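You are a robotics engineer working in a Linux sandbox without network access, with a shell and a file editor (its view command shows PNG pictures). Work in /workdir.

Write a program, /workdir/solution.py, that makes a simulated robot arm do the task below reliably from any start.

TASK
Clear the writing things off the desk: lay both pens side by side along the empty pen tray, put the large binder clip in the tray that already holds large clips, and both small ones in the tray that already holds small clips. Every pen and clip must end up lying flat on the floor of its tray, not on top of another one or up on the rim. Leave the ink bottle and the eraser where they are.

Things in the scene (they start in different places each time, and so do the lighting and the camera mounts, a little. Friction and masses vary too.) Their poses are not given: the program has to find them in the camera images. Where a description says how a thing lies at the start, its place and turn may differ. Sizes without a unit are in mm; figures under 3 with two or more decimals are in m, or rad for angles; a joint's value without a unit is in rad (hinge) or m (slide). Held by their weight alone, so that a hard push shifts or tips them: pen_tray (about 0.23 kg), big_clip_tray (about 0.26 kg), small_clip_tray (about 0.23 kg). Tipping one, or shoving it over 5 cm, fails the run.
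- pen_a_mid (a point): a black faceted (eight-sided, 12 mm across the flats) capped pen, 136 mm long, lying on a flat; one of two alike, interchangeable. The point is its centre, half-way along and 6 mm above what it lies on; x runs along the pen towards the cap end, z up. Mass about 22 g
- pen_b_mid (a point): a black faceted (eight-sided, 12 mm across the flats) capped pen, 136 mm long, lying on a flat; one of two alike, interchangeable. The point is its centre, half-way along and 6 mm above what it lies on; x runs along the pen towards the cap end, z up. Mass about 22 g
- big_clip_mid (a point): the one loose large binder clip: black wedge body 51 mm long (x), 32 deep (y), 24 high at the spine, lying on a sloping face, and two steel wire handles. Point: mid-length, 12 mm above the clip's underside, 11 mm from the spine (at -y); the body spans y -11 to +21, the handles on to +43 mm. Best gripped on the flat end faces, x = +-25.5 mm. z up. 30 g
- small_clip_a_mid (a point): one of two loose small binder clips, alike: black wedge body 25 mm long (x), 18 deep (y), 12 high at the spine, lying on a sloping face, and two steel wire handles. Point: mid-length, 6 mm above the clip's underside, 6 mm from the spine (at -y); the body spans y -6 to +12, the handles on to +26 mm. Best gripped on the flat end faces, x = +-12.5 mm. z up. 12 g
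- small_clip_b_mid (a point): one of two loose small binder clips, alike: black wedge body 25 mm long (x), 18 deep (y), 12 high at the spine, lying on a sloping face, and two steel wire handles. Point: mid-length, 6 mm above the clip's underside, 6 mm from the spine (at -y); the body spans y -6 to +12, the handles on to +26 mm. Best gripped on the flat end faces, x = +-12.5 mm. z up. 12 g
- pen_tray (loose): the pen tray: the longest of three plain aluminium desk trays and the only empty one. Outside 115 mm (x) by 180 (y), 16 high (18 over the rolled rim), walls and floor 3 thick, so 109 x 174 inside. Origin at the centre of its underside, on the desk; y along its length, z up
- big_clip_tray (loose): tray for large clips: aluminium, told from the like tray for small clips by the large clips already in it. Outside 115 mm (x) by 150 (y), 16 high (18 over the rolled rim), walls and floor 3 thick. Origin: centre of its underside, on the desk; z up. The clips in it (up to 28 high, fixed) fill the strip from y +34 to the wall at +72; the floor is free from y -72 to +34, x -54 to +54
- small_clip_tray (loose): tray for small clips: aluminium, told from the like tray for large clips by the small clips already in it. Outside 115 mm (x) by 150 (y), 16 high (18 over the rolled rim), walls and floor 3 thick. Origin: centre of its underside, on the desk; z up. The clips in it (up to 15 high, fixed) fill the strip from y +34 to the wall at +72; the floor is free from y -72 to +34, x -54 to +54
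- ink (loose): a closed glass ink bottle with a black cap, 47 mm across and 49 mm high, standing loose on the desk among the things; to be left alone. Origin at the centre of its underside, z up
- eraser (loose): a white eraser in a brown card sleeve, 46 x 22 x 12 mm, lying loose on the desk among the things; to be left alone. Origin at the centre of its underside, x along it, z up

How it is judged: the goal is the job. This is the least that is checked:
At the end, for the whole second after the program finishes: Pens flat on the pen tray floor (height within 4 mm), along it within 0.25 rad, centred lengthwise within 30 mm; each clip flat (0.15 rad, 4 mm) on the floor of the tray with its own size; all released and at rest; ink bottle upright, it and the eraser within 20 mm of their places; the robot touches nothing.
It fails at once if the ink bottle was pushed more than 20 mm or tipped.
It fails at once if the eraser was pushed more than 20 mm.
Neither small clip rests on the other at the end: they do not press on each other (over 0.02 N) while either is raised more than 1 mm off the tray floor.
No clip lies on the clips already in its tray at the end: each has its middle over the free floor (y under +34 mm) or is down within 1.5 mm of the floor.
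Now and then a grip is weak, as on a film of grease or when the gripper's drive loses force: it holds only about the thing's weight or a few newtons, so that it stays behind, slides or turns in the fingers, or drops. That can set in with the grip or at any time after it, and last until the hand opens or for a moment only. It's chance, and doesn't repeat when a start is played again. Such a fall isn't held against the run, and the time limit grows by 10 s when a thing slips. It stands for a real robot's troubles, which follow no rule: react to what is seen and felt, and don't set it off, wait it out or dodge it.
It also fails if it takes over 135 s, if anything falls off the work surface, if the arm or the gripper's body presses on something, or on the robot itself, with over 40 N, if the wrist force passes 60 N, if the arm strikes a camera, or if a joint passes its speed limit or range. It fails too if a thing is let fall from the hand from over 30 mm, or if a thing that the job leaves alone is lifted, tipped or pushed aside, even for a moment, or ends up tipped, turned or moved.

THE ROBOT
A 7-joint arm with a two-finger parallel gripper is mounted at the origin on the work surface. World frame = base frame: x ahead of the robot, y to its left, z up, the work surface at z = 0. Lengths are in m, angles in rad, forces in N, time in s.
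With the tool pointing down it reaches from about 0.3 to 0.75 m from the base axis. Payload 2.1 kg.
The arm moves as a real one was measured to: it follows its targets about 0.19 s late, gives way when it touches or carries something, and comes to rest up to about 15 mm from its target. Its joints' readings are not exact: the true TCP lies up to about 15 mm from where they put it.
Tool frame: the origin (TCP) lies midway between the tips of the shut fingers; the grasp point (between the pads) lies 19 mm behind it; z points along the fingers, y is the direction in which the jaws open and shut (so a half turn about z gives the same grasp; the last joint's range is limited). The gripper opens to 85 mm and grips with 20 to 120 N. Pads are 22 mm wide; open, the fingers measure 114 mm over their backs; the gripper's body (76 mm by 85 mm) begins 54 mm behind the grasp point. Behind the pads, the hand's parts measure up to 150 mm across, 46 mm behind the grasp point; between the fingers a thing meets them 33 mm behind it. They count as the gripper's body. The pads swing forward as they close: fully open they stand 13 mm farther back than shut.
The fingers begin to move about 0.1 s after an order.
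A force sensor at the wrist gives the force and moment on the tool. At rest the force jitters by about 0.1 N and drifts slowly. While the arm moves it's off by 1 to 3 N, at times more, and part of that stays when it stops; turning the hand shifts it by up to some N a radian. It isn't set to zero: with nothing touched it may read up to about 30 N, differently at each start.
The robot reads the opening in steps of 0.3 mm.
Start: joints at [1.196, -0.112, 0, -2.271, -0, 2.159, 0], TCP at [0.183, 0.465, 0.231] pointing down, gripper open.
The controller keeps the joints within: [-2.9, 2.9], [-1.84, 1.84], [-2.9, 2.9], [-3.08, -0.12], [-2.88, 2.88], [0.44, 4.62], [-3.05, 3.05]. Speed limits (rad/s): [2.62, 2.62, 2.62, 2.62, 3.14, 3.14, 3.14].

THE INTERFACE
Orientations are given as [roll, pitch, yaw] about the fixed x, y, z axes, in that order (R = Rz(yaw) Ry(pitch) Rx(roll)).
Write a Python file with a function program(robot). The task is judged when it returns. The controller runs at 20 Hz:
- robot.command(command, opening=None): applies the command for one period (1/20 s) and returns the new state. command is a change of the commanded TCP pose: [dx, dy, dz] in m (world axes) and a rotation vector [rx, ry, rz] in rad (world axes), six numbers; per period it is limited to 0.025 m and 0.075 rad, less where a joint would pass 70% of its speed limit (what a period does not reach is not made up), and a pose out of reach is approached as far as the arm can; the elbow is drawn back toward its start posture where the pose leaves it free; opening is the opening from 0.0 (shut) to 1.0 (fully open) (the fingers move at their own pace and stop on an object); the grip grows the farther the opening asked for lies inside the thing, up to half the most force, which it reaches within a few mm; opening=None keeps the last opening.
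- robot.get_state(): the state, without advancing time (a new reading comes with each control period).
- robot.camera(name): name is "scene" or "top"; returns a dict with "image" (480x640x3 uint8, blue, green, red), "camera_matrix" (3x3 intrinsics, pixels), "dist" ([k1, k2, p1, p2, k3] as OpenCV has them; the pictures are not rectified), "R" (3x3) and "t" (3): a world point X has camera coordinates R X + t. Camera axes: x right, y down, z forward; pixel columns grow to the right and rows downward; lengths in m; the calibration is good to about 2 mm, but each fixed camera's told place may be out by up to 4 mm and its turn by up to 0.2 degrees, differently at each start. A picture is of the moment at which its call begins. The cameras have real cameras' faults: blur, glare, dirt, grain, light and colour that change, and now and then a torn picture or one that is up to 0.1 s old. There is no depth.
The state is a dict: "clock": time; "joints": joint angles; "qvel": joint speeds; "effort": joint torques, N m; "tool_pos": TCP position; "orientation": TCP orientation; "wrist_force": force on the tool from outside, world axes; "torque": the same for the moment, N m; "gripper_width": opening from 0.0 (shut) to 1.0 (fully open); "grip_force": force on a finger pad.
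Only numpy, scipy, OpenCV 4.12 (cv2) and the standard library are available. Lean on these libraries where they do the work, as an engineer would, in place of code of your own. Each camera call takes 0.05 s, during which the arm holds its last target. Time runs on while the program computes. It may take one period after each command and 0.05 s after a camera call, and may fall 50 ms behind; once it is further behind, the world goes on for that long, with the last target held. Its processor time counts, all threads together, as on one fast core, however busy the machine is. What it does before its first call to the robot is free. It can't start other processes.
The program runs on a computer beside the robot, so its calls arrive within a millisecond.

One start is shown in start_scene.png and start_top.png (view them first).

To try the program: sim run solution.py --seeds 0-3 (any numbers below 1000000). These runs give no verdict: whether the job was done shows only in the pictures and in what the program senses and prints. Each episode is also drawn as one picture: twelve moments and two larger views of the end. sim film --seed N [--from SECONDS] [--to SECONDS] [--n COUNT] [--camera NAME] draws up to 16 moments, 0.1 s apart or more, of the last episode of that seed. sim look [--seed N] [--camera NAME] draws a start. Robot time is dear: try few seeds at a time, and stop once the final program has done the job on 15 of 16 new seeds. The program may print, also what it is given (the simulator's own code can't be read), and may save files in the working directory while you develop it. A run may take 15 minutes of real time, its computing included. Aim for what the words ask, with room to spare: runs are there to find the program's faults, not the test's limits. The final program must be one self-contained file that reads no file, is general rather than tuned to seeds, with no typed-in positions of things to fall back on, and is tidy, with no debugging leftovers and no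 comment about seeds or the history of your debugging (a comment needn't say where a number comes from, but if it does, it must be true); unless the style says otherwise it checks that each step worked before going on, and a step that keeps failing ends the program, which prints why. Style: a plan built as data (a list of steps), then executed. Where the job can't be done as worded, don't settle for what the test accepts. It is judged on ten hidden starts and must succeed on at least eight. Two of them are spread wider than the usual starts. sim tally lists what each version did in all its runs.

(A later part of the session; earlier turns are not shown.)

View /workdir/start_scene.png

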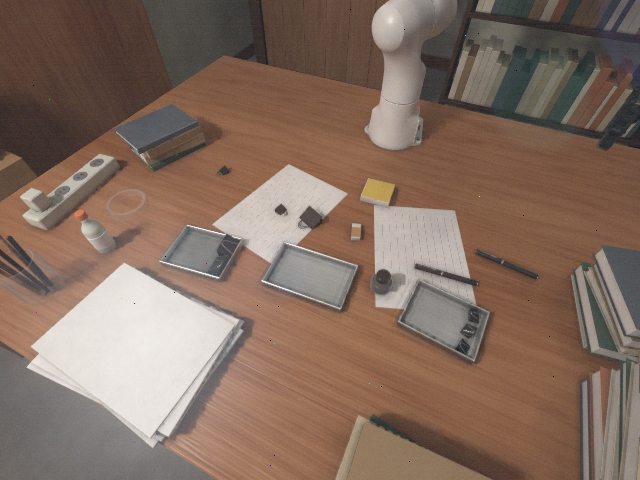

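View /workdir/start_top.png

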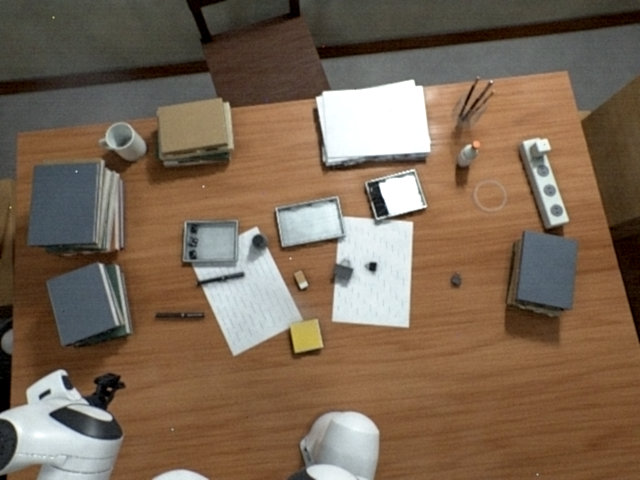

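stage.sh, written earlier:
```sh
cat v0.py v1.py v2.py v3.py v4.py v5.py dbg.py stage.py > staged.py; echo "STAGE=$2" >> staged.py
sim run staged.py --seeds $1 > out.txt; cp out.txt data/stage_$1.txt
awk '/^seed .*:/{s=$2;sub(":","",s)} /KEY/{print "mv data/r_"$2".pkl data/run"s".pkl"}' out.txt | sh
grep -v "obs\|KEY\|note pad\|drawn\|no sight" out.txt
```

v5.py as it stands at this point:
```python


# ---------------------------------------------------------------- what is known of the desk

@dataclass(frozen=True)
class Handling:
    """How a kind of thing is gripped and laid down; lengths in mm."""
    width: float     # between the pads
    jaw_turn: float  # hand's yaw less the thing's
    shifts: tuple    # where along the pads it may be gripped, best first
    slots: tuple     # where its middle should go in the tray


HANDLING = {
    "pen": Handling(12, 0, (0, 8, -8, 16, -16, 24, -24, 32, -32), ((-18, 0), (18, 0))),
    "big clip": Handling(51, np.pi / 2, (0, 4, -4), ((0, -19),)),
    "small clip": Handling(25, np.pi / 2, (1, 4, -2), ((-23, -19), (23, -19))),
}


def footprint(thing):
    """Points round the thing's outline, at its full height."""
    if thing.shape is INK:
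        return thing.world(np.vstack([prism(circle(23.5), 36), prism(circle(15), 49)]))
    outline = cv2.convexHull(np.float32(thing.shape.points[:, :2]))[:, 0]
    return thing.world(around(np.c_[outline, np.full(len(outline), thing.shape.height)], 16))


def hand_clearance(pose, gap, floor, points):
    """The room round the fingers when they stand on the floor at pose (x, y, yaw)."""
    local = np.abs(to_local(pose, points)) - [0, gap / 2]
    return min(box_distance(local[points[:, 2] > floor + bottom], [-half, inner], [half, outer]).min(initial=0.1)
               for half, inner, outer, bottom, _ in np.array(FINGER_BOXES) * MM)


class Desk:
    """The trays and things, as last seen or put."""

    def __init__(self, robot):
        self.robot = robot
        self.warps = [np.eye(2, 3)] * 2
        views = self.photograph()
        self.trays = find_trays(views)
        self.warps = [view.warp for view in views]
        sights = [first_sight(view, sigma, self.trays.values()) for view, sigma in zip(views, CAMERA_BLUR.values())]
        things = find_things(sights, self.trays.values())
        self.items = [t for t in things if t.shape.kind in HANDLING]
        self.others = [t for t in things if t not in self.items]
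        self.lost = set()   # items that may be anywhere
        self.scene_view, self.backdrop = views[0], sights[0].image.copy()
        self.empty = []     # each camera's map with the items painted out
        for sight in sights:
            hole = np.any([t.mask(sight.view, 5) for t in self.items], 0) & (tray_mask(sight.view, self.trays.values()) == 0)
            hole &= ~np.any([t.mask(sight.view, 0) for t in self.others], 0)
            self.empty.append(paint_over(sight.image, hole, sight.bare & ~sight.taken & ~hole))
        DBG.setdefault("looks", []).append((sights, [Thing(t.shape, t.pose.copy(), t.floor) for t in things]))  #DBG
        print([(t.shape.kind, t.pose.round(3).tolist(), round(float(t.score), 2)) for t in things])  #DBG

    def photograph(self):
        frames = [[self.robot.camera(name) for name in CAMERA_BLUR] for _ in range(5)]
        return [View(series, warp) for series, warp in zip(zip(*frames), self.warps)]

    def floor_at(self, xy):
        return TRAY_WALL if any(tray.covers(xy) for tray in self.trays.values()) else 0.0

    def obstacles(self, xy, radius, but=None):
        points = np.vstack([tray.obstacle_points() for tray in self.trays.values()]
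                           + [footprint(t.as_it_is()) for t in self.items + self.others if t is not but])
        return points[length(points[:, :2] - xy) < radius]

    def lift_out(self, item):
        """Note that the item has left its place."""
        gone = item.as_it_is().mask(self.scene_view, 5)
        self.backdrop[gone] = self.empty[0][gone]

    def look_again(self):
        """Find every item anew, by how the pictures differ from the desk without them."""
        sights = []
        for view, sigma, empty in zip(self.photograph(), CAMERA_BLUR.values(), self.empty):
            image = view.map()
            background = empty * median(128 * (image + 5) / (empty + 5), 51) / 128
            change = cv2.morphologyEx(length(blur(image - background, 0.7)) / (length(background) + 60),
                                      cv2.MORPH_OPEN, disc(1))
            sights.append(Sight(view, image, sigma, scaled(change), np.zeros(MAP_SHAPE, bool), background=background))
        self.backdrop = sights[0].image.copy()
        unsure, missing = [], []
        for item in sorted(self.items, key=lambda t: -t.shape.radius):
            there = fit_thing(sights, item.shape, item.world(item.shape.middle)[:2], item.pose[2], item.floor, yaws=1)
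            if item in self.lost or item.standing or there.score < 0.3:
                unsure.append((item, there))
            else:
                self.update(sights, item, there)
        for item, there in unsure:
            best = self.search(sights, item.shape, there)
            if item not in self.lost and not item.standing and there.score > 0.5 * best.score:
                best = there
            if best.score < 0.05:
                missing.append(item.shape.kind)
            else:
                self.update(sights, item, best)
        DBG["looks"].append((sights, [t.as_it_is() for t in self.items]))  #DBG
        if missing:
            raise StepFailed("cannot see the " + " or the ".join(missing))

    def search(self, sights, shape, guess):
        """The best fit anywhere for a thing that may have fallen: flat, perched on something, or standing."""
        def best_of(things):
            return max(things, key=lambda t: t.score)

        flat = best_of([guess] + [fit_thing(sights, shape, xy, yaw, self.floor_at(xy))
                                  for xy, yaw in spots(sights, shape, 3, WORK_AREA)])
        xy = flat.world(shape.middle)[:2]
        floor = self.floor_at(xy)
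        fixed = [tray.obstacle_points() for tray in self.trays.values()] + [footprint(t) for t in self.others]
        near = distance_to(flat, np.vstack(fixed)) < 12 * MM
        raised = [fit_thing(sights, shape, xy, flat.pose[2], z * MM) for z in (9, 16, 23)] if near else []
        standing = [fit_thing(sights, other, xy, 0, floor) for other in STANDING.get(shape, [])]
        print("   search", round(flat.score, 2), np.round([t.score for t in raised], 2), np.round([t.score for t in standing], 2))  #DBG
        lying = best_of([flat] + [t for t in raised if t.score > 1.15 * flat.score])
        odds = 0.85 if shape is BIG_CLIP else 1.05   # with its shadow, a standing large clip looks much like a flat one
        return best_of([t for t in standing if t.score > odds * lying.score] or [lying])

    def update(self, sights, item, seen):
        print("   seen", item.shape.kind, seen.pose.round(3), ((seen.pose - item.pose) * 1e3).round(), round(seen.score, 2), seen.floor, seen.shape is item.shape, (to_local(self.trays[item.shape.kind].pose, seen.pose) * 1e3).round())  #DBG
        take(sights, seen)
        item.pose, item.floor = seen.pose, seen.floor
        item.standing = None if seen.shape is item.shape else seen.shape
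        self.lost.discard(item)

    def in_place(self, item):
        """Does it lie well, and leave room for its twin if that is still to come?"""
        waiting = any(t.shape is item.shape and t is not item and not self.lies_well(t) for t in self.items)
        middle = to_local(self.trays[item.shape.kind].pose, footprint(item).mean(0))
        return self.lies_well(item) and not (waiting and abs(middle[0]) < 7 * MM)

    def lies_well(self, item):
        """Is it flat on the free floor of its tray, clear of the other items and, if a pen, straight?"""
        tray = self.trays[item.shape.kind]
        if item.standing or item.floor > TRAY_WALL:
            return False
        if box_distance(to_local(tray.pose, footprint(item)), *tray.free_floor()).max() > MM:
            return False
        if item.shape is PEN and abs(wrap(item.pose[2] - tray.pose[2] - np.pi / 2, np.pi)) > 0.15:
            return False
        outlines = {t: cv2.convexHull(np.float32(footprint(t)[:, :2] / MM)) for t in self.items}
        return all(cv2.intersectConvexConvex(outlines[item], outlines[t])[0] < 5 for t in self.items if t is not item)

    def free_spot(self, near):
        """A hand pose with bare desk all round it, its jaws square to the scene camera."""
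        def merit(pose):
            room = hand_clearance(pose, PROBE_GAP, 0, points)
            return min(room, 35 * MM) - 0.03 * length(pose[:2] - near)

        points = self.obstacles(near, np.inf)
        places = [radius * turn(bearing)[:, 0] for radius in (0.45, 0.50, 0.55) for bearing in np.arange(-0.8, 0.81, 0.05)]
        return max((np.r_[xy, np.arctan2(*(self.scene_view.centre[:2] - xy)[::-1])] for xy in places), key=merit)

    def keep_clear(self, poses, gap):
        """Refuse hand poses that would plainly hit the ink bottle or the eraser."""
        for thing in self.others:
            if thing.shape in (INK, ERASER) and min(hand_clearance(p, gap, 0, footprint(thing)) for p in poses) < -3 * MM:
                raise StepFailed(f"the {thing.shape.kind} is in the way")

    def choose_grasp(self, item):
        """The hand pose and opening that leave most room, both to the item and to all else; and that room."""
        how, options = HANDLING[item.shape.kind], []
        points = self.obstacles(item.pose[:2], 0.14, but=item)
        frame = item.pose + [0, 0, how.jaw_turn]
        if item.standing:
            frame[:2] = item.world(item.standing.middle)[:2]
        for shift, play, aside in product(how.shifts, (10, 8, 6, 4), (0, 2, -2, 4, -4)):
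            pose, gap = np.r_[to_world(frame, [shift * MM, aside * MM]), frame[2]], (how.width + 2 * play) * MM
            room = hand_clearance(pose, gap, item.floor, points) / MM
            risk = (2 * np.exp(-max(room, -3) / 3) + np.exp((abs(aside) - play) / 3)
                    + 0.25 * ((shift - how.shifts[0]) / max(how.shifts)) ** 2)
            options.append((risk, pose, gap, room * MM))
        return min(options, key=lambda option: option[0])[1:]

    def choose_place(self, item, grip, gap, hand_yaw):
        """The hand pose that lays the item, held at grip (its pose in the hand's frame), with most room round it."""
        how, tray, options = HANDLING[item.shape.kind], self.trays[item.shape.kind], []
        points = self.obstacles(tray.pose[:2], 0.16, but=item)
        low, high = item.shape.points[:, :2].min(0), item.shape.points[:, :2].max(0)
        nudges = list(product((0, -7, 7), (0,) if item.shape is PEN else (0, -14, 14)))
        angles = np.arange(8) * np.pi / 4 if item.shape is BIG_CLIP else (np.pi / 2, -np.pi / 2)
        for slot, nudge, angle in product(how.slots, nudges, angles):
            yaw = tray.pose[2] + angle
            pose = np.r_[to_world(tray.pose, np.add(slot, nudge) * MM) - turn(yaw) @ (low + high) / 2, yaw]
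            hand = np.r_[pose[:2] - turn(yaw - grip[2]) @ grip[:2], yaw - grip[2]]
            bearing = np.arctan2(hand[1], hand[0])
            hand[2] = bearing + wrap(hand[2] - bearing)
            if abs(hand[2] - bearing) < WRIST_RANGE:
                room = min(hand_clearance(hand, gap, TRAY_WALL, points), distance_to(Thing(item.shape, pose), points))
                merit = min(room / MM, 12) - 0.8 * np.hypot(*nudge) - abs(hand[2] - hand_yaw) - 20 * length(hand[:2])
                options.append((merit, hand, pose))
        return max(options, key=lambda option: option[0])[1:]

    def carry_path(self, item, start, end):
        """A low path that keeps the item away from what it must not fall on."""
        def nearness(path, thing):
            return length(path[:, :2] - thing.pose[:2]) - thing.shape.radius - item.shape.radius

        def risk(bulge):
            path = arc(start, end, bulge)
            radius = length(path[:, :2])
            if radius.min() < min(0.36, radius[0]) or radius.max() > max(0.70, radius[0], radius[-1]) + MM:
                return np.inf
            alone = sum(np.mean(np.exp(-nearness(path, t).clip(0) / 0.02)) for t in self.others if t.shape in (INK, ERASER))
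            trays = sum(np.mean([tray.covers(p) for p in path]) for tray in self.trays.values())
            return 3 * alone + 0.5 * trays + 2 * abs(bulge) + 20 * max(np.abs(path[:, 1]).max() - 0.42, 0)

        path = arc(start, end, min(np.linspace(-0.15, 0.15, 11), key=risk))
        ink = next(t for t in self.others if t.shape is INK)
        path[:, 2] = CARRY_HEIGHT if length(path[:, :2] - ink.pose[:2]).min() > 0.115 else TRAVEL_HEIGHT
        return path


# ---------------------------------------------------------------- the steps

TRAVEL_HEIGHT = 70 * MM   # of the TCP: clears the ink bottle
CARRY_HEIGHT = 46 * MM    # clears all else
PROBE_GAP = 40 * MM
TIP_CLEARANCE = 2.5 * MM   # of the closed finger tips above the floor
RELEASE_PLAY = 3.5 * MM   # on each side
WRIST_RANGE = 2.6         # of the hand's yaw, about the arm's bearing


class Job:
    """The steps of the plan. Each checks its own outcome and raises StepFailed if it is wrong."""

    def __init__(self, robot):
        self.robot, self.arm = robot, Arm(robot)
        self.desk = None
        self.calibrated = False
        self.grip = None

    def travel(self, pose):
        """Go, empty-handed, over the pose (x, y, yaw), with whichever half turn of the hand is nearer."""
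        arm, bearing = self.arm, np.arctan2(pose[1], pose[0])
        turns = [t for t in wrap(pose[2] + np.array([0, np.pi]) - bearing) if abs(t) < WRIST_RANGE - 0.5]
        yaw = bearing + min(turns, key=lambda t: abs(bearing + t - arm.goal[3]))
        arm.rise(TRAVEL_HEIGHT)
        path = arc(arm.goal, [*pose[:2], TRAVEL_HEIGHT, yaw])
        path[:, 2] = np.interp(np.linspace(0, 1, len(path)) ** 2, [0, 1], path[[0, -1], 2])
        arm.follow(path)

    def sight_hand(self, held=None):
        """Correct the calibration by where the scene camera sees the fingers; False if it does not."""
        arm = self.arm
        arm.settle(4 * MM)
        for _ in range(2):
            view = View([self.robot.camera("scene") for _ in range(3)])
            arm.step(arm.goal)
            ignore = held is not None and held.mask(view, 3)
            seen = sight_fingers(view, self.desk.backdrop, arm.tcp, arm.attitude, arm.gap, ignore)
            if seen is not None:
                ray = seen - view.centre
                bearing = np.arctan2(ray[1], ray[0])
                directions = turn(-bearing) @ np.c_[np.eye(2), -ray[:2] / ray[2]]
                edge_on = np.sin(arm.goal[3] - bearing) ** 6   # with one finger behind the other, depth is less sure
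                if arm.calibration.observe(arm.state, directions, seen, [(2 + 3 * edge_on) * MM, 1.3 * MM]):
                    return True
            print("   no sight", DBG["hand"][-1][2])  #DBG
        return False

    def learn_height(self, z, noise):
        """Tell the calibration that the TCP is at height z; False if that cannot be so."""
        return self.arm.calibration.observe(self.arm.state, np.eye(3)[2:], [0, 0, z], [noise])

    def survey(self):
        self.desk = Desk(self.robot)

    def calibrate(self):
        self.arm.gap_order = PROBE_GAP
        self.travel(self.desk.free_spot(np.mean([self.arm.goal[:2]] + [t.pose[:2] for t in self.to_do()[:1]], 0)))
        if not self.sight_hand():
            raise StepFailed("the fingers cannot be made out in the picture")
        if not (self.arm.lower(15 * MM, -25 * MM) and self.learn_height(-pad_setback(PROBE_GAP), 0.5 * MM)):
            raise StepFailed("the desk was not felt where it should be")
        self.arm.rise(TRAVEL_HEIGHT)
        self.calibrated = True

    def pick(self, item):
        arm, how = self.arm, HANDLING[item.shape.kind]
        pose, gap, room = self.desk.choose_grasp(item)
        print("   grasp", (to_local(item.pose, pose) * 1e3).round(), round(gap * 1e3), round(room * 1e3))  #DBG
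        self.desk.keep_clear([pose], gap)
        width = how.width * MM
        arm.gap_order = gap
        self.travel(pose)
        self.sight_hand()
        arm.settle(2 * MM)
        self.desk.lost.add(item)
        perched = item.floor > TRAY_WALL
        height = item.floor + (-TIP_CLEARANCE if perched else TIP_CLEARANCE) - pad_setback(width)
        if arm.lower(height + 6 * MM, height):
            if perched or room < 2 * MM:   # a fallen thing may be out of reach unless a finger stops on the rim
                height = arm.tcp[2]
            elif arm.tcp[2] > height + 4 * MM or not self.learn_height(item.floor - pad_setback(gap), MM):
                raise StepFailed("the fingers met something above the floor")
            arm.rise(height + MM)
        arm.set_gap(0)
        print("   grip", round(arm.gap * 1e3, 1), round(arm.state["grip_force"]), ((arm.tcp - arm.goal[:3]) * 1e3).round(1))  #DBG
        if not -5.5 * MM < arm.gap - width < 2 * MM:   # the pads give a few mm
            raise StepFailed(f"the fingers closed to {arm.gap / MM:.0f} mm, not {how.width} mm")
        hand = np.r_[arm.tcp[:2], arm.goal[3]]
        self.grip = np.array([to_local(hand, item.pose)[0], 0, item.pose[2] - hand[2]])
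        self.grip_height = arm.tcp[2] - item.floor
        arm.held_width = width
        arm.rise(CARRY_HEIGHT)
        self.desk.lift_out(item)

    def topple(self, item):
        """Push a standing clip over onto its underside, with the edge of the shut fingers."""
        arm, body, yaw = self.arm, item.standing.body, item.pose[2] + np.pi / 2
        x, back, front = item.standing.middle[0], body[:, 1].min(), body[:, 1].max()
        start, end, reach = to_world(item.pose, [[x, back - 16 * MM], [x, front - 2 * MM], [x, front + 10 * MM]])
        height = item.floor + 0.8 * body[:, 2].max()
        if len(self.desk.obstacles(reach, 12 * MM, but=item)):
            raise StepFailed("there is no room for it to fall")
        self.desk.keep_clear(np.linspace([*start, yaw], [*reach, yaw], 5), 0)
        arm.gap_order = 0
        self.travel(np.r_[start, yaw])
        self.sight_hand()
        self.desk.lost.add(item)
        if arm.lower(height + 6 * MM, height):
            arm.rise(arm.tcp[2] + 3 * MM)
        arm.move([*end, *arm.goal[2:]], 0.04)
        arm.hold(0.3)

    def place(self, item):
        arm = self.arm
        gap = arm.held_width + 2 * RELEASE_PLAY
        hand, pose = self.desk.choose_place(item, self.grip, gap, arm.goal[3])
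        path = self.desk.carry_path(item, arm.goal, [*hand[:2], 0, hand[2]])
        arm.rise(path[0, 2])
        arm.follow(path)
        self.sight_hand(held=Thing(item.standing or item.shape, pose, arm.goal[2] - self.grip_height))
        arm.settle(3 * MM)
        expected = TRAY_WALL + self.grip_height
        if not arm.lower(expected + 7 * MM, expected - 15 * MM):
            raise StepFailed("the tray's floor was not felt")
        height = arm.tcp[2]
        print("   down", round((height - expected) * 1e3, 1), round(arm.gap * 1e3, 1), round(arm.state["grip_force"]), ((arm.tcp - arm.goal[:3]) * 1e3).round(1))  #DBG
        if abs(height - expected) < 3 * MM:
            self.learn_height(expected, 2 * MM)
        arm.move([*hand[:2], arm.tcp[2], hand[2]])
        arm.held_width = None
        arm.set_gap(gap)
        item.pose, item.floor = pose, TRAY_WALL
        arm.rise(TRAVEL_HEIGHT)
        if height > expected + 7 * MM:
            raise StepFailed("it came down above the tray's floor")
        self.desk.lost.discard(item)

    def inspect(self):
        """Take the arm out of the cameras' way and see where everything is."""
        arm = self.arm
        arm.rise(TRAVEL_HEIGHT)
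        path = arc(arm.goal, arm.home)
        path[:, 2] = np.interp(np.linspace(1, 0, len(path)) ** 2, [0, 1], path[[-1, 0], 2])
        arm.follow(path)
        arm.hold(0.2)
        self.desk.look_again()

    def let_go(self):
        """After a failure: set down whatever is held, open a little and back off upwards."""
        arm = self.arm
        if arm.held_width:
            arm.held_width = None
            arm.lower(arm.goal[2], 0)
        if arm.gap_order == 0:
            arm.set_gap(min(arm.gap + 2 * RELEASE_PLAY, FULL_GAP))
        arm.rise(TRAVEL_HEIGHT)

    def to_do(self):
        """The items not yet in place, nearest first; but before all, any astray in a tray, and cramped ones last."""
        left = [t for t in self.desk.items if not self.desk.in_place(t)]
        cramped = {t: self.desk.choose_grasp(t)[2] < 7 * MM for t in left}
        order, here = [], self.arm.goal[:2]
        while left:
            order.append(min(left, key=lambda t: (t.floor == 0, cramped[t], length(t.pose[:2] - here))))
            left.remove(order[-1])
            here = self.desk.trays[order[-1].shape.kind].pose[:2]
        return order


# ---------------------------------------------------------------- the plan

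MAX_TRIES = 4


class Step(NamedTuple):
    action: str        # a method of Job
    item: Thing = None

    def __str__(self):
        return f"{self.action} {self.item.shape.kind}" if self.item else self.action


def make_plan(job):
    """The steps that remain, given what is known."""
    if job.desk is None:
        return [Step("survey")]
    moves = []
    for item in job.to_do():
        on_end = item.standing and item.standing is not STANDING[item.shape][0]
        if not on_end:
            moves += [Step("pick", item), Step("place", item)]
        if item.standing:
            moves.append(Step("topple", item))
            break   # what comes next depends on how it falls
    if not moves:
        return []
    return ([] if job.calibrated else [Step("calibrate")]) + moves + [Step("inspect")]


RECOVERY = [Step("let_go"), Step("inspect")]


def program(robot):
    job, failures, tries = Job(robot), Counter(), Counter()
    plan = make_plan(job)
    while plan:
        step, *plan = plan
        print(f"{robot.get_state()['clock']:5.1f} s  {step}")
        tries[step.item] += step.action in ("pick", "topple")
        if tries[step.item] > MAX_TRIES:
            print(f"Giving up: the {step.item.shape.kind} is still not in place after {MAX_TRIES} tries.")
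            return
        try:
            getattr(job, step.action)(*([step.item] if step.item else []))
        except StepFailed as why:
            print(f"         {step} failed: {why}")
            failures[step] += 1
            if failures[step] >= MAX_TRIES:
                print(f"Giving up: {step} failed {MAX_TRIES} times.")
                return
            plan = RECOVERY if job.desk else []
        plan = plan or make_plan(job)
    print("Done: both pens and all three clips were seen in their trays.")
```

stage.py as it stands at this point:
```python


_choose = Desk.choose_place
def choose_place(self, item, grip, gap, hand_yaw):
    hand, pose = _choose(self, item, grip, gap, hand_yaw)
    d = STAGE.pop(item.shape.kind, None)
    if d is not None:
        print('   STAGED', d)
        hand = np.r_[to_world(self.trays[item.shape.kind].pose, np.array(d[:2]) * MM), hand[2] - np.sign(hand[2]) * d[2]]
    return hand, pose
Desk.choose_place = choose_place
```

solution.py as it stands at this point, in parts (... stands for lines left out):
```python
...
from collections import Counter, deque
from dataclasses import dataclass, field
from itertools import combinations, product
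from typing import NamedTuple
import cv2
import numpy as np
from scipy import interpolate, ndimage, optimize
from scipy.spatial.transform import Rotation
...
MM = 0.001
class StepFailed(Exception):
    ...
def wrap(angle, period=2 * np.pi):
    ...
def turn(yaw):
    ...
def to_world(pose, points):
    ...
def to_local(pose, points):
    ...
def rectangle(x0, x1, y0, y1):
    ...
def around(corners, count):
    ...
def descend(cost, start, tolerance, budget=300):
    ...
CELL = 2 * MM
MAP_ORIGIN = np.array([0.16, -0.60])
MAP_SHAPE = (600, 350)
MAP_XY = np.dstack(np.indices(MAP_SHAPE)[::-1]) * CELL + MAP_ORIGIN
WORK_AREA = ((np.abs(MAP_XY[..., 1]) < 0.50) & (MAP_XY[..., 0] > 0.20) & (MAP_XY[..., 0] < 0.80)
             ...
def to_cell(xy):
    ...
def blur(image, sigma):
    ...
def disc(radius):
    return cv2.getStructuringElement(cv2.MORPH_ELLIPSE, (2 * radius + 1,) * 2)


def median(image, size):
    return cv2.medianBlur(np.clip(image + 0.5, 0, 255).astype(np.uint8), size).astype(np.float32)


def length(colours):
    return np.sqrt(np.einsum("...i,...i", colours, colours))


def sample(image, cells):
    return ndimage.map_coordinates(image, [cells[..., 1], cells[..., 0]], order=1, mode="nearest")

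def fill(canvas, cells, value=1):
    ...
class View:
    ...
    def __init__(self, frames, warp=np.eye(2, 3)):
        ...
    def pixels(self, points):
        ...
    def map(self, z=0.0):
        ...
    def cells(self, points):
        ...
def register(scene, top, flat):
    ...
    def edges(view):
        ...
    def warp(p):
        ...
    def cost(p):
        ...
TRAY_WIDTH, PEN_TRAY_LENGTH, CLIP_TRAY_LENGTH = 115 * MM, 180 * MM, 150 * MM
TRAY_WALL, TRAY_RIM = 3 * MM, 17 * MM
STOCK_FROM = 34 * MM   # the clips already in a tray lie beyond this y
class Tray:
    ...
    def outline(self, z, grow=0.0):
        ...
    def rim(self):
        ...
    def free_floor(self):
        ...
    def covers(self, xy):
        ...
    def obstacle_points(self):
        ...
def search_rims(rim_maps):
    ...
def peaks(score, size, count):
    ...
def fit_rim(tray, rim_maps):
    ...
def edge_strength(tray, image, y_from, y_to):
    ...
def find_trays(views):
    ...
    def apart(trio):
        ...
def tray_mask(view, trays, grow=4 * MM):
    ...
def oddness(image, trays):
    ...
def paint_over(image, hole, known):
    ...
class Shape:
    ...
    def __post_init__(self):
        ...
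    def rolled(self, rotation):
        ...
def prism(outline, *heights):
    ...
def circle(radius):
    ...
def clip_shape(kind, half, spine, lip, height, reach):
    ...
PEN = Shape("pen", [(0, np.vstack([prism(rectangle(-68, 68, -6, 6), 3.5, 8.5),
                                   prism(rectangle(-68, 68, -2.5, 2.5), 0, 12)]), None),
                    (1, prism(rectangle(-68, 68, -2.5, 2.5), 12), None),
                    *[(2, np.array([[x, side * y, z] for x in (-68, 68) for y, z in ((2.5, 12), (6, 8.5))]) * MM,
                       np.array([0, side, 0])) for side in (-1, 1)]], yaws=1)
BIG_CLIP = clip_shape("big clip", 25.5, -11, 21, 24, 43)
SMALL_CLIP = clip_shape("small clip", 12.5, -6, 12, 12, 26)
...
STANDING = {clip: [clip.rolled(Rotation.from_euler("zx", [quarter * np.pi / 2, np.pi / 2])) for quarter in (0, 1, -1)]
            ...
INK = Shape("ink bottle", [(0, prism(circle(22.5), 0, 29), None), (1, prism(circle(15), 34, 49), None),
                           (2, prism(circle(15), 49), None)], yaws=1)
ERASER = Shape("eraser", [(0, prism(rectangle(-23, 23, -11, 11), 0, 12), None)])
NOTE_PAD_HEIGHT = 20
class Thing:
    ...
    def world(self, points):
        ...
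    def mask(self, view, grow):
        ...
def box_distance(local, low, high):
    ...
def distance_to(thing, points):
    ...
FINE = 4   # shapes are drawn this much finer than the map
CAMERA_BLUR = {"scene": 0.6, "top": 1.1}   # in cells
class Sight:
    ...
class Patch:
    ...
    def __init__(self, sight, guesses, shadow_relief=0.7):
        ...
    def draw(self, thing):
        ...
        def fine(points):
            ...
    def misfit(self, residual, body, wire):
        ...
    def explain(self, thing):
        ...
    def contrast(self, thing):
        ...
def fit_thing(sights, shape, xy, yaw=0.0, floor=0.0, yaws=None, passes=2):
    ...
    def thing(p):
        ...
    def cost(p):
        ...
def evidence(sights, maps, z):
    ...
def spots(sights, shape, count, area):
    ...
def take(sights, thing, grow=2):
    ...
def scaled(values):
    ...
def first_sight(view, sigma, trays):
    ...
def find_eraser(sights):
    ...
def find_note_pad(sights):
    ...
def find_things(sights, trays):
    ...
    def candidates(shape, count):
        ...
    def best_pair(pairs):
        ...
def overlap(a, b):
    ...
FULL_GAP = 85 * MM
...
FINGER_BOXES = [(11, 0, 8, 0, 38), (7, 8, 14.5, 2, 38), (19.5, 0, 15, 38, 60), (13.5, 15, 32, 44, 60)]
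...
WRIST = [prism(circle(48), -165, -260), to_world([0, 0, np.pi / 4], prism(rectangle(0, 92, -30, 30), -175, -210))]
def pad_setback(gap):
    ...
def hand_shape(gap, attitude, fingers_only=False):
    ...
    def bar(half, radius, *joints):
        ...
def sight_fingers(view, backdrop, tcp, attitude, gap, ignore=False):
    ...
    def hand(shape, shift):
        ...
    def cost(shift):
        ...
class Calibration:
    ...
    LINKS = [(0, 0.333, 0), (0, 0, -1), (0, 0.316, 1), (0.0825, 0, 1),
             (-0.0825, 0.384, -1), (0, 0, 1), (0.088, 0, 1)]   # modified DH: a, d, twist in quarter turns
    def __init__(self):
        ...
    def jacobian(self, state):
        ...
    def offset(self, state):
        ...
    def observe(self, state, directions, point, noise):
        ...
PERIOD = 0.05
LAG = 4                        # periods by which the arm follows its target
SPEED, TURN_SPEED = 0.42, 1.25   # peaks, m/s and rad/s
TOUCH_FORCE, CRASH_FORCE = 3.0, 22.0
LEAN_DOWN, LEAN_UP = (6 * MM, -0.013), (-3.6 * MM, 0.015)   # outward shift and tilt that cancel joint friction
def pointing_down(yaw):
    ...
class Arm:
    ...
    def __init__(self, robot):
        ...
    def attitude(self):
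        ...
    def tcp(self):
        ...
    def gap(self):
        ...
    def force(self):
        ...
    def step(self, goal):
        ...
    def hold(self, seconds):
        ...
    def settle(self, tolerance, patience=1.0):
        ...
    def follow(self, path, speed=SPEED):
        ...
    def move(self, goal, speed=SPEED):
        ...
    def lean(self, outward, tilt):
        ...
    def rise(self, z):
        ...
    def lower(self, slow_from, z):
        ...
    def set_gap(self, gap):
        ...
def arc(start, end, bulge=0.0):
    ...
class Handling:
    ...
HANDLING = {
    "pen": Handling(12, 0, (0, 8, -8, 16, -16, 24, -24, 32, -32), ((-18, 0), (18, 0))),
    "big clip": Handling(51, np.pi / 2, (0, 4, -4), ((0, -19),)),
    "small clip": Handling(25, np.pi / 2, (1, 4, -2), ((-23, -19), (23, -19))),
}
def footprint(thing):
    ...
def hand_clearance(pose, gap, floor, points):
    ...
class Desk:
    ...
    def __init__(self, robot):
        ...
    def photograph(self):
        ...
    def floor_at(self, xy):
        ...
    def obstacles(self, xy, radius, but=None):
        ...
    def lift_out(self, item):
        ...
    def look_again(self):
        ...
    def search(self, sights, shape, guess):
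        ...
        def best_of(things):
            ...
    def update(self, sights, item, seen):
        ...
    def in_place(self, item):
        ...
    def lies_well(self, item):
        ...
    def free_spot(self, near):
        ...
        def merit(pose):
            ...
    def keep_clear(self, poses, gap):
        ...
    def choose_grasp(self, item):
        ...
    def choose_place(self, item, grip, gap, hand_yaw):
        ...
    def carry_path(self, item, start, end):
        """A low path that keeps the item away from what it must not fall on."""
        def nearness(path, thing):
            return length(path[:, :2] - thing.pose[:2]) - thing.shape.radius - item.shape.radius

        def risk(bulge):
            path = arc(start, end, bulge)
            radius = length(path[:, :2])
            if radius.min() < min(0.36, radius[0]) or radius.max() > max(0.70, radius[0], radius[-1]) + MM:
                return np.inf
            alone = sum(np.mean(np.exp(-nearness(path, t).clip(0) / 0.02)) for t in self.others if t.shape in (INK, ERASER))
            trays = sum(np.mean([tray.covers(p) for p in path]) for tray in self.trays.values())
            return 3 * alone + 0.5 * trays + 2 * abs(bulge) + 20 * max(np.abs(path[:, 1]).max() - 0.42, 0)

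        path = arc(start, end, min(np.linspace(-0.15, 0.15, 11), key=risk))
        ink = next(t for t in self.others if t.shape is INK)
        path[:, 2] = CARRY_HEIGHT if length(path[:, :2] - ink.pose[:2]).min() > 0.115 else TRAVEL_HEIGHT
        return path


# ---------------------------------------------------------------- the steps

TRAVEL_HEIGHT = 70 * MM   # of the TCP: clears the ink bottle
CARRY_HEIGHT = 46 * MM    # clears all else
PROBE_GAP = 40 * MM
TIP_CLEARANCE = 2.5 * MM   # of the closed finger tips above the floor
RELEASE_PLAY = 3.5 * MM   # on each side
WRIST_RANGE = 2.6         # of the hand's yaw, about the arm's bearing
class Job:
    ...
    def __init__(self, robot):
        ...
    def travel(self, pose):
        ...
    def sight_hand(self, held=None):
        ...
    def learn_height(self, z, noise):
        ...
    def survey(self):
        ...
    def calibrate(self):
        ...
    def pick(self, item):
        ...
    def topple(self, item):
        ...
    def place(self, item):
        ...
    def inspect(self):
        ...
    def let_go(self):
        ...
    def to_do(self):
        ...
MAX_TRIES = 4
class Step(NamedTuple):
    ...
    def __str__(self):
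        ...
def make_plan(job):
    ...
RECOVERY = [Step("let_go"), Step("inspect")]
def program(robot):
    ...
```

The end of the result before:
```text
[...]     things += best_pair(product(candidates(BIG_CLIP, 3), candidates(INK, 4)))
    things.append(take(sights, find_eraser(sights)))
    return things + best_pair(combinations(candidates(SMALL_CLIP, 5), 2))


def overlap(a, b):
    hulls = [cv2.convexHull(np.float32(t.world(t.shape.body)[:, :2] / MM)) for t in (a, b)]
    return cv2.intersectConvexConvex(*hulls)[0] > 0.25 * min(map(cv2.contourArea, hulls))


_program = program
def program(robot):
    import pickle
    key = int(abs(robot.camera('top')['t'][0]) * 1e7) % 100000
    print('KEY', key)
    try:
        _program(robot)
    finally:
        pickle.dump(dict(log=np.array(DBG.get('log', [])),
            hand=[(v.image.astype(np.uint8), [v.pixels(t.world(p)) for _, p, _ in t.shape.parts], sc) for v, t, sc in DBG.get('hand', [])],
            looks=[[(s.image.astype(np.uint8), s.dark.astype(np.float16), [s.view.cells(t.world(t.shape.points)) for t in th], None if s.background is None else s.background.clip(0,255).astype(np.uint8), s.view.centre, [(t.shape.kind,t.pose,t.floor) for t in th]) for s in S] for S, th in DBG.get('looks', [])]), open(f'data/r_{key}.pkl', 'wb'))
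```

```bash
cd /workdir; cat stage.py; python3 - <<'E'
s=open('v5.py').read()
a=s.index("    def topple(self, item):"); b=s.index("    def place(self, item):")
s=s[:a]+'''    def topple(self, item):
        """Push a standing clip over onto its underside, with the edge of the shut fingers."""
        arm = self.arm
        stroke, height, room = self.desk.choose_push(item)
        if room < 0:
            raise StepFailed("there is no room to push it over")
        arm.gap_order = 0
        self.travel(stroke[0])
        self.sight_hand()
        self.desk.lost.add(item)
        if arm.lower(height + 6 * MM, height):
            raise StepFailed("the fingers met something behind it")
        arm.move([*stroke[-1, :2], *arm.goal[2:]], 0.06)
        arm.hold(0.3)

'''+s[b:]
s=s.replace('''    def choose_place(self''','''    def choose_push(self, item):
        """The hand poses and height that take a standing clip past its balance, and the room for hand and clip."""
        shape = item.standing
        lever, back, front = 0.72 * shape.height, shape.body[:, 1].min(), shape.body[:, 1].max()
        line = np.linspace([shape.middle[0], back - 16 * MM], [shape.middle[0], front + lever - 11 * MM], 8)
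        stroke = np.c_[to_world(item.pose, line), np.full(len(line), item.pose[2] + np.pi / 2)]
        points = self.obstacles(item.pose[:2], 0.14, but=item)
        landing = [shape.points[:, 0].min(), front], [shape.points[:, 0].max(), front + shape.height]
        room = min(box_distance(to_local(item.pose, points), *landing).min(initial=0.1),
                   *(hand_clearance(pose, 0, item.floor + lever - 3 * MM, points) for pose in stroke))
        return stroke, item.floor + lever, room

    def choose_place(self''')
s=s.replace('''        on_end = item.standing and item.standing is not STANDING[item.shape][0]
        if not on_end:
''','''        on_spine = item.standing and item.standing is STANDING[item.shape][0]
        if not item.standing or on_spine and job.desk.choose_push(item)[2] < 5 * MM:
''')
s=s.replace('''    def keep_clear(self, poses, gap):
        """Refuse hand poses that would plainly hit the ink bottle or the eraser."""
        for thing in self.others:
            if thing.shape in (INK, ERASER) and min(hand_clearance(p, gap, 0, footprint(thing)) for p in poses) < -3 * MM:''','''    def keep_clear(self, pose, gap):
        """Refuse a hand pose that would plainly hit the ink bottle or the eraser."""
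        for thing in self.others:
            if thing.shape in (INK, ERASER) and hand_clearance(pose, gap, 0, footprint(thing)) < -3 * MM:''')
s=s.replace("keep_clear([pose], gap)","keep_clear(pose, gap)")
s=s.replace("(t.floor == 0, cramped[t]","(-t.floor, cramped[t]")
s=s.replace('''"""The items not yet in place, nearest first; but before all, any astray in a tray, and cramped ones last."""''','''"""The items not yet in place: highest first, then those with room round them, then the nearest."""''')
s=s.replace('''        tries[step.item] += step.action in ("pick", "topple")
        if tries[step.item] > MAX_TRIES:''','''        tries[step] += 1
        if step.item and tries[step] > MAX_TRIES:''')
open('v5.py','w').write(s)
E
sh stage.sh 111 '{"big clip":(0,-68,0)}'; sh stage.sh 112 '{"small clip":(-10,-68,1.57)}'
```

```text


_choose = Desk.choose_place
def choose_place(self, item, grip, gap, hand_yaw):
    hand, pose = _choose(self, item, grip, gap, hand_yaw)
    d = STAGE.pop(item.shape.kind, None)
    if d is not None:
        print('   STAGED', d)
        hand = np.r_[to_world(self.trays[item.shape.kind].pose, np.array(d[:2]) * MM), hand[2] - np.sign(hand[2]) * d[2]]
    return hand, pose
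Desk.choose_place = choose_place
seed 111: ran (103.71 s, 12.51 s of it while the program computed)
  peaks (forces smoothed over 0.04 s; joint_speed as a share of its limit): {'wrist_N': 9.47, 'joint_speed': 0.63}
  printed:
      0.1 s  survey
      5.0 s  calibrate
     10.4 s  pick small clip
       grasp [0. 1.] 45 100
       grip 22.3 60 [1.5 1.1 2.5]
     15.9 s  place small clip
       down -0.1 22.3 61 [-1.1  0.2  5.3]
     20.9 s  pick pen
       grasp [0. 0.] 32 87
       grip 9.5 60 [ 1.3 -0.1  2.4]
     26.1 s  place pen
       down 1.5 9.5 61 [ 1.7 -0.8  9.4]
     32.1 s  pick big clip
       grasp [0. 0.] 71 17
       grip 49.2 63 [ 1.8 -0.6  3.2]
     37.8 s  place big clip
       STAGED (0, -68, 0)
       down 12.8 49.2 63 [-0.   0.5  7.7]
             place big clip failed: it came down above the tray's floor
     43.6 s  let_go
     43.6 s  inspect
       seen pen [ 0.604 -0.272  1.642] [ 6.  2. 24.] 0.8 0.003 True [-12.   2.]
       seen pen [ 0.427 -0.111  2.123] [ 0. -0. -4.] 1.23 0.0 True [-180.  170.]
       seen small clip [ 0.403 -0.256  0.751] [0. 0. 0.] 1.79 0.0 True [-187. -301.]
       seen small clip [ 0.536  0.037 -1.487] [-2.  1. 18.] 1.65 0.003 True [-35. -18.]
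       search 0.86 [0.77 0.69 0.63] [0.78 0.4  0.4 ]
       seen big clip [ 0.64   0.225 -2.979] [   10.   -64. -6269.] 0.78 0.003 False [ -0. -68.]
     50.4 s  pick big clip
       grasp [  0. -23.] 63 8
       grip 49.7 62 [0.6 0.4 2.3]
     57.2 s  place big clip
       down -0.4 49.7 63 [-0.5 -0.4  4.3]
     62.5 s  topple big clip
     67.3 s  inspect
       seen pen [ 0.604 -0.272  1.642] [0. 0. 0.] 0.79 0.003 True [-12.   2.]
       seen pen [ 0.427 -0.111  2.13 ] [-0.  0.  7.] 1.21 0.0 True [-180.  171.]
       seen small clip [ 0.403 -0.256  0.751] [0. 0. 0.] 1.78 0.0 True [-187. -301.]
       seen small clip [ 0.536  0.037 -1.492] [-0. -0. -5.] 1.66 0.003 True [-35. -18.]
       search 0.78 [] [0.39 0.28 0.33]
       seen big clip [ 0.63   0.285 -2.962] [-1.000e+00 -4.000e+00 -6.252e+03] 0.78 0.003 True [-1. -8.]
     72.8 s  pick pen
       grasp [0. 0.] 32 69
       grip 9.5 60 [1.3 0.3 2.3]
     79.3 s  place pen
       down 1.5 9.5 61 [ 1.  -0.5  4.2]
     85.6 s  pick small clip
       grasp [-0.  1.] 45 100
       grip 22.3 59 [ 0.9 -0.8  2.9]
     91.5 s  place small clip
       down 0.4 22.3 59 [1.4 0.2 8.3]
     99.0 s  inspect
       seen pen [ 0.603 -0.272  1.649] [-1.  0.  7.] 0.69 0.003 True [-13.   2.]
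       seen pen [ 0.639 -0.266  1.642] [-2.  6. 24.] 0.65 0.003 True [23.  6.]
       seen big clip [ 0.63   0.285 -2.962] [0. 0. 0.] 0.78 0.003 True [-1. -8.]
       seen small clip [0.608 0.041 1.614] [  4.   1. -23.] 1.66 0.003 True [ 37. -18.]
       seen small clip [ 0.536  0.037 -1.492] [0. 0. 0.] 1.66 0.003 True [-35. -18.]
    Done: both pens and all three clips were seen in their trays.
1 run
seed 112: ran (105.56 s, 11.21 s of it while the program computed)
  peaks (forces smoothed over 0.04 s; joint_speed as a share of its limit): {'wrist_N': 9.45, 'joint_speed': 0.54}
  printed:
      0.1 s  survey
      5.8 s  calibrate
     11.2 s  pick pen
       grasp [0. 0.] 32 80
       grip 9.5 60 [1.  1.  2.2]
     16.1 s  place pen
       down 0.7 9.5 61 [-0.9 -0.5  5.9]
     22.0 s  pick pen
       grasp [0. 0.] 32 100
       grip 9.5 60 [1.  0.2 2.5]
     27.6 s  place pen
       down -1.3 12.0 2 [-1.2 -0.1  5.2]
     33.2 s  pick big clip
       grasp [0. 0.] 71 53
       grip 49.2 64 [ 2.2 -0.5  3.3]
     38.6 s  place big clip
       down 0.4 49.2 64 [-1.6  0.8  4.4]
     45.2 s  pick small clip
       grasp [0. 1.] 45 100
       grip 22.3 59 [ 1.4 -0.6  2.8]
     51.9 s  place small clip
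       STAGED (-10, -68, 1.57)
       down 13.9 22.3 60 [-1.1  0.5  5.8]
             place small clip failed: it came down above the tray's floor
     57.5 s  let_go
     57.5 s  inspect
       seen pen [0.609 0.252 1.452] [-3.  0. 27.] 0.56 0.003 True [15. -0.]
       seen pen [0.577 0.257 1.427] [-0. -0.  2.] 0.46 0.003 True [-18.  -0.]
       seen big clip [ 0.623 -0.323  3.066] [-1.  3. -7.] 1.64 0.003 True [-2. -0.]
       seen small clip [ 0.496 -0.082  0.478] [-0.  0. -9.] 1.85 0.0 True [-235. -113.]
       search 0.96 [0.81 0.54 0.37] [1.12 0.47 0.67]
       seen small clip [ 0.709 -0.013  3.041] [  21.  -44. 4513.] 1.12 0.003 False [-16. -65.]
     63.9 s  pick small clip
       grasp [ -0. -14.] 37 5
       grip 22.8 59 [-0.2  0.1  1.7]
     71.7 s  place small clip
       down -0.5 22.8 60 [-1.3 -0.1  4.6]
     77.8 s  topple small clip
     82.0 s  inspect
       seen pen [0.61  0.252 1.449] [ 1.  0. -4.] 0.57 0.003 True [15. -0.]
       seen pen [0.577 0.257 1.427] [0. 0. 0.] 0.46 0.003 True [-18.  -0.]
       seen big clip [ 0.624 -0.322  3.068] [1. 0. 2.] 1.65 0.003 True [-1. -0.]
       seen small clip [ 0.496 -0.082  0.468] [ -0.   0. -10.] 1.92 0.0 True [-235. -113.]
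       search 2.07 [1.37 1.02 0.68] [1.09 0.63 0.63]
       seen small clip [0.699 0.032 1.692] [-8. -1. 22.] 2.07 0.003 True [-21. -19.]
     88.1 s  pick small clip
       grasp [-0.  1.] 45 74
       grip 22.3 59 [1.5 0.5 2.3]
     94.8 s  place small clip
       down 1.1 22.3 60 [-1.1  0.1  4.5]
    100.5 s  inspect
       seen pen [0.61  0.252 1.452] [-0. -0.  3.] 0.55 0.003 True [15. -0.]
       seen pen [0.577 0.257 1.427] [0. 0. 0.] 0.45 0.003 True [-18.  -0.]
       seen big clip [ 0.624 -0.322  3.073] [-1.  0.  5.] 1.63 0.003 True [-2. -0.]
       seen small clip [0.75  0.037 1.715] [-2. -0. 46.] 1.88 0.003 True [ 31. -19.]
       seen small clip [0.699 0.032 1.681] [  0.   0. -10.] 1.95 0.003 True [-21. -19.]
    Done: both pens and all three clips were seen in their trays.
1 run
```

```bash
cd /workdir; cat v0.py v1.py v2.py v3.py v4.py v5.py | grep -v '#DBG' > solution.py; wc solution.py; awk 'length>120{print FILENAME":"FNR": "length": "$0}' solution.py; python3 -m pyflakes solution.py 2>&1 | head; grep -n -i "DBG\|seed\|open(" solution.py; python3 - <<'E'
import ast,re,collections
s=open('solution.py').read()
c=collections.Counter(re.findall(r'[A-Za-z_]\w*',s))
t=ast.parse(s)
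for n in ast.walk(t):
    nm=None
    if isinstance(n,(ast.FunctionDef,ast.ClassDef)): nm=n.name
    elif isinstance(n,ast.Name) and isinstance(n.ctx,ast.Store): nm=n.id
    elif isinstance(n,ast.Attribute) and isinstance(n.ctx,ast.Store): nm=n.attr
    elif isinstance(n,ast.alias): nm=n.asname or n.name
    if nm and c[nm]<2: print('once',nm)
for f in ast.walk(t):
    if isinstance(f,ast.FunctionDef):
        st={n.id for n in ast.walk(f) if isinstance(n,ast.Name) and isinstance(n.ctx,ast.Store)}|{a.arg for a in f.args.args}
        ld={n.id for n in ast.walk(f) if isinstance(n,ast.Name) and isinstance(n.ctx,ast.Load)}
        if st-ld-{'_','self'}: print(f.name,st-ld-{'_','self'})
E
ls -t pics/film* | head -3; head -20 solution.py
```

```text
 1309  7855 63370 solution.py
solution.py:358: 121:     loop = [(-0.52 * half, lip), (-0.27 * half, reach - 2), (0, reach - 1), (0.27 * half, reach - 2), (0.52 * half, lip)]
solution.py:395: 121:         return cv2.dilate(fill(np.zeros(MAP_SHAPE, np.uint8), view.cells(self.world(self.shape.points))), disc(grow)) > 0
solution.py:542: 128:     return [(MAP_XY[::2, ::2][p], yaw[p]) for rank, p in enumerate(peaks(score, 7 if shape in (PEN, SMALL_CLIP) else 11, count))
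solution.py:641: 122: # One side of the hand as boxes, in mm: half width, inner and outer face from the pad's face, bottom and top from the tip.
solution.py:921: 125:             hole = np.any([t.mask(sight.view, 5) for t in self.items], 0) & (tray_mask(sight.view, self.trays.values()) == 0)
solution.py:1018: 123:         places = [radius * turn(bearing)[:, 0] for radius in (0.45, 0.50, 0.55) for bearing in np.arange(-0.8, 0.81, 0.05)]
solution.py:1083: 124:             alone = sum(np.mean(np.exp(-nearness(path, t).clip(0) / 0.02)) for t in self.others if t.shape in (INK, ERASER))
576:    seeds = (length(slope) > 0.05) & WORK_AREA & (cv2.dilate(np.uint8(sights[1].taken), disc(5)) == 0)
577:    yaws = (np.arctan2(*slope[seeds].T[::-1])[:, None] + [-0.2, 0, 0.2]).ravel()
578:    xy = np.repeat(MAP_XY[seeds], 3, axis=0)
once program
once __post_init__
once __str__
pics/film_120_112.png
pics/film_119_111.png
pics/film_118_112.png
"""Clear two pens and three binder clips off a desk into their trays.

Both cameras' pictures are projected onto the desk, and 3D shapes of the things are fitted to them. The arm's own
error is learnt by sighting the fingers and touching the desk. The plan is a list of steps; when one fails, the arm
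lets go, looks again, and a new plan is made from what it sees.
"""
from collections import Counter, deque
from dataclasses import dataclass, field
from itertools import combinations, product
from typing import NamedTuple

import cv2
import numpy as np
from scipy import interpolate, ndimage, optimize
from scipy.spatial.transform import Rotation

cv2.setNumThreads(1)
MM = 0.001
```

```bash
cd /workdir; python3 - <<'E'
def sub(f,*pairs):
    s=open(f).read()
    for a,b in pairs:
        assert a in s,a
        s=s.replace(a,b)
    open(f,'w').write(s)
sub('v3.py',
("    loop = [(-0.52 * half, lip), (-0.27 * half, reach - 2), (0, reach - 1), (0.27 * half, reach - 2), (0.52 * half, lip)]",
 "    loop = np.c_[np.array([-0.52, -0.27, 0, 0.27, 0.52]) * half, [lip, reach - 2, reach - 1, reach - 2, lip]]"),
("        return cv2.dilate(fill(np.zeros(MAP_SHAPE, np.uint8), view.cells(self.world(self.shape.points))), disc(grow)) > 0",
 "        hull = fill(np.zeros(MAP_SHAPE, np.uint8), view.cells(self.world(self.shape.points)))\n        return cv2.dilate(hull, disc(grow)) > 0"),
("""    return [(MAP_XY[::2, ::2][p], yaw[p]) for rank, p in enumerate(peaks(score, 7 if shape in (PEN, SMALL_CLIP) else 11, count))
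            if rank < 3 or score[p] > 0.3 * score.max()]""",
"""    best = peaks(score, 7 if shape in (PEN, SMALL_CLIP) else 11, count)
    return [(MAP_XY[::2, ::2][p], yaw[p]) for rank, p in enumerate(best) if rank < 3 or score[p] > 0.3 * score.max()]"""),
("seeds","edges"))
sub('v4.py',("# One side of the hand as boxes, in mm: half width, inner and outer face from the pad's face, bottom and top from the tip.","# A finger as boxes, in mm: half width, inner and outer face from the pad's face, bottom and top from the tip."))
sub('v5.py',
("""            hole = np.any([t.mask(sight.view, 5) for t in self.items], 0) & (tray_mask(sight.view, self.trays.values()) == 0)
""","""            hole = np.any([t.mask(sight.view, 5) for t in self.items], 0)
            hole &= tray_mask(sight.view, self.trays.values()) == 0
"""),
("[radius * turn(bearing)[:, 0] for radius in (0.45, 0.50, 0.55) for bearing in np.arange(-0.8, 0.81, 0.05)]","[r * turn(bearing)[:, 0] for r in (0.45, 0.50, 0.55) for bearing in np.arange(-0.8, 0.81, 0.05)]"),
("for t in self.others if t.shape in (INK, ERASER))\n            trays","for t in (ink, eraser))\n            trays"),
("""        path = arc(start, end, min(np.linspace(-0.15, 0.15, 11), key=risk))
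        ink = next(t for t in self.others if t.shape is INK)
""","""        ink, eraser = (next(t for t in self.others if t.shape is shape) for shape in (INK, ERASER))
        path = arc(start, end, min(np.linspace(-0.15, 0.15, 11), key=risk))
"""))
sub('v1.py',("def length(colours):\n    return np.sqrt(np.einsum(\"...i,...i\", colours, colours))","def length(vectors):\n    return np.sqrt(np.einsum(\"...i,...i\", vectors, vectors))"))
E
cat v0.py v1.py v2.py v3.py v4.py v5.py | grep -v '#DBG' > solution.py; awk 'length>120' solution.py
cp data/fit0.pkl data/fit0_old.pkl; cat t4.py; cat v1.py v2.py v3.py > vis.py; OMP_NUM_THREADS=1 python3 t4.py 0 96 > t4.out; head -5 t4.out
```

View /workdir/pics/film_119_111.png

```text
from vis import *
import util,time,sys,pickle
from multiprocessing import Pool
def crop(v,t,n=88):
    r=max(t.shape.radius*1.25,.03)*(1.5 if t.shape.kind[0]=='i' else 1); c=v.cells(t.world(t.shape.middle)); k=n/2/(r/CELL)
    im=cv2.warpAffine(v.map(),np.array([[k,0,n/2-k*c[0]],[0,k,n/2-k*c[1]]]),(n,n)); im=((im-im.min())*255/(np.ptp(im)+1)).astype(np.uint8)
    f=lambda p:np.int32(((v.cells(t.world(p))-c)*k+n/2)*16)
    cv2.polylines(im,[cv2.convexHull(f(t.shape.body))],True,(0,255,0),1,shift=4)
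    cv2.polylines(im,[f(w) for w in t.shape.wires[:1]],False,(255,255,0),1,shift=4)
    return im
def run(s):
    d=util.load(s); V=[View(d[n][:5]) for n in('scene','top')]
    t=time.process_time(); tr=find_trays(V); S=[first_sight(v,g,tr.values()) for v,g in zip(V,CAMERA_BLUR.values())]
    th=find_things(S,tr.values())
    txt=f"{s} n{len(th)} {time.process_time()-t:.1f}s {np.diff(DBG.pop('cover'))[0]:.2f} "+' '.join(f'{k[0]}{sorted(v)[::-1][:3]}' for k,v in DBG.items())
    im=np.vstack([np.hstack([crop(v,t) for t in th[-7:]]) for v in V]); cv2.putText(im,str(s),(2,20),0,.7,(0,0,255),2)
    return txt,im,[(t.shape.kind,t.pose) for t in th],{k:t.pose for k,t in tr.items()}
if __name__=='__main__':
    a,b=map(int,sys.argv[1:3]); R=Pool(4).map(run,range(a,b))
    for r in R: print(r[0])
    pickle.dump([r[2:] for r in R],open(f'data/fit{a}.pkl','wb'))
    for k in range(0,len(R),24): cv2.imwrite(f'pics/o{k//24}.png',np.vstack([np.hstack([r[1] for r in R[i:i+3]]) for i in range(k,k+24,3)]))
0 n8 4.4s 4.19 p[0.8, 0.49, 0.0] b[0.76, 0.53, 0.02] i[1.13, 0.22, -0.07] e[3.33, 1.89] s[1.16, 1.02, 0.31]
1 n8 3.7s 2.74 p[1.33, 1.26, -0.04] b[1.87, 0.21, -0.0] i[0.75, 0.67, -0.01] e[4.65, 1.27] s[1.57, 0.66, 0.34]
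2 n8 4.2s 3.21 p[0.45, 0.37, 0.06] b[1.56, 0.43, 0.01] i[0.62, 0.48, -0.02] e[6.55, 1.34] s[1.77, 1.04, 0.41]
3 n8 4.2s 2.91 p[0.94, 0.55, 0.0] b[1.25, 0.84, 0.0] i[1.09, 0.24, 0.04] e[4.87, 1.67] s[0.94, 0.75, 0.19]
4 n8 4.2s 4.30 p[0.82, 0.42, -0.02] b[1.24, 0.43, 0.01] i[0.68, 0.16, 0.02] e[3.95, 1.46] s[2.4, 1.28, 0.14]
```

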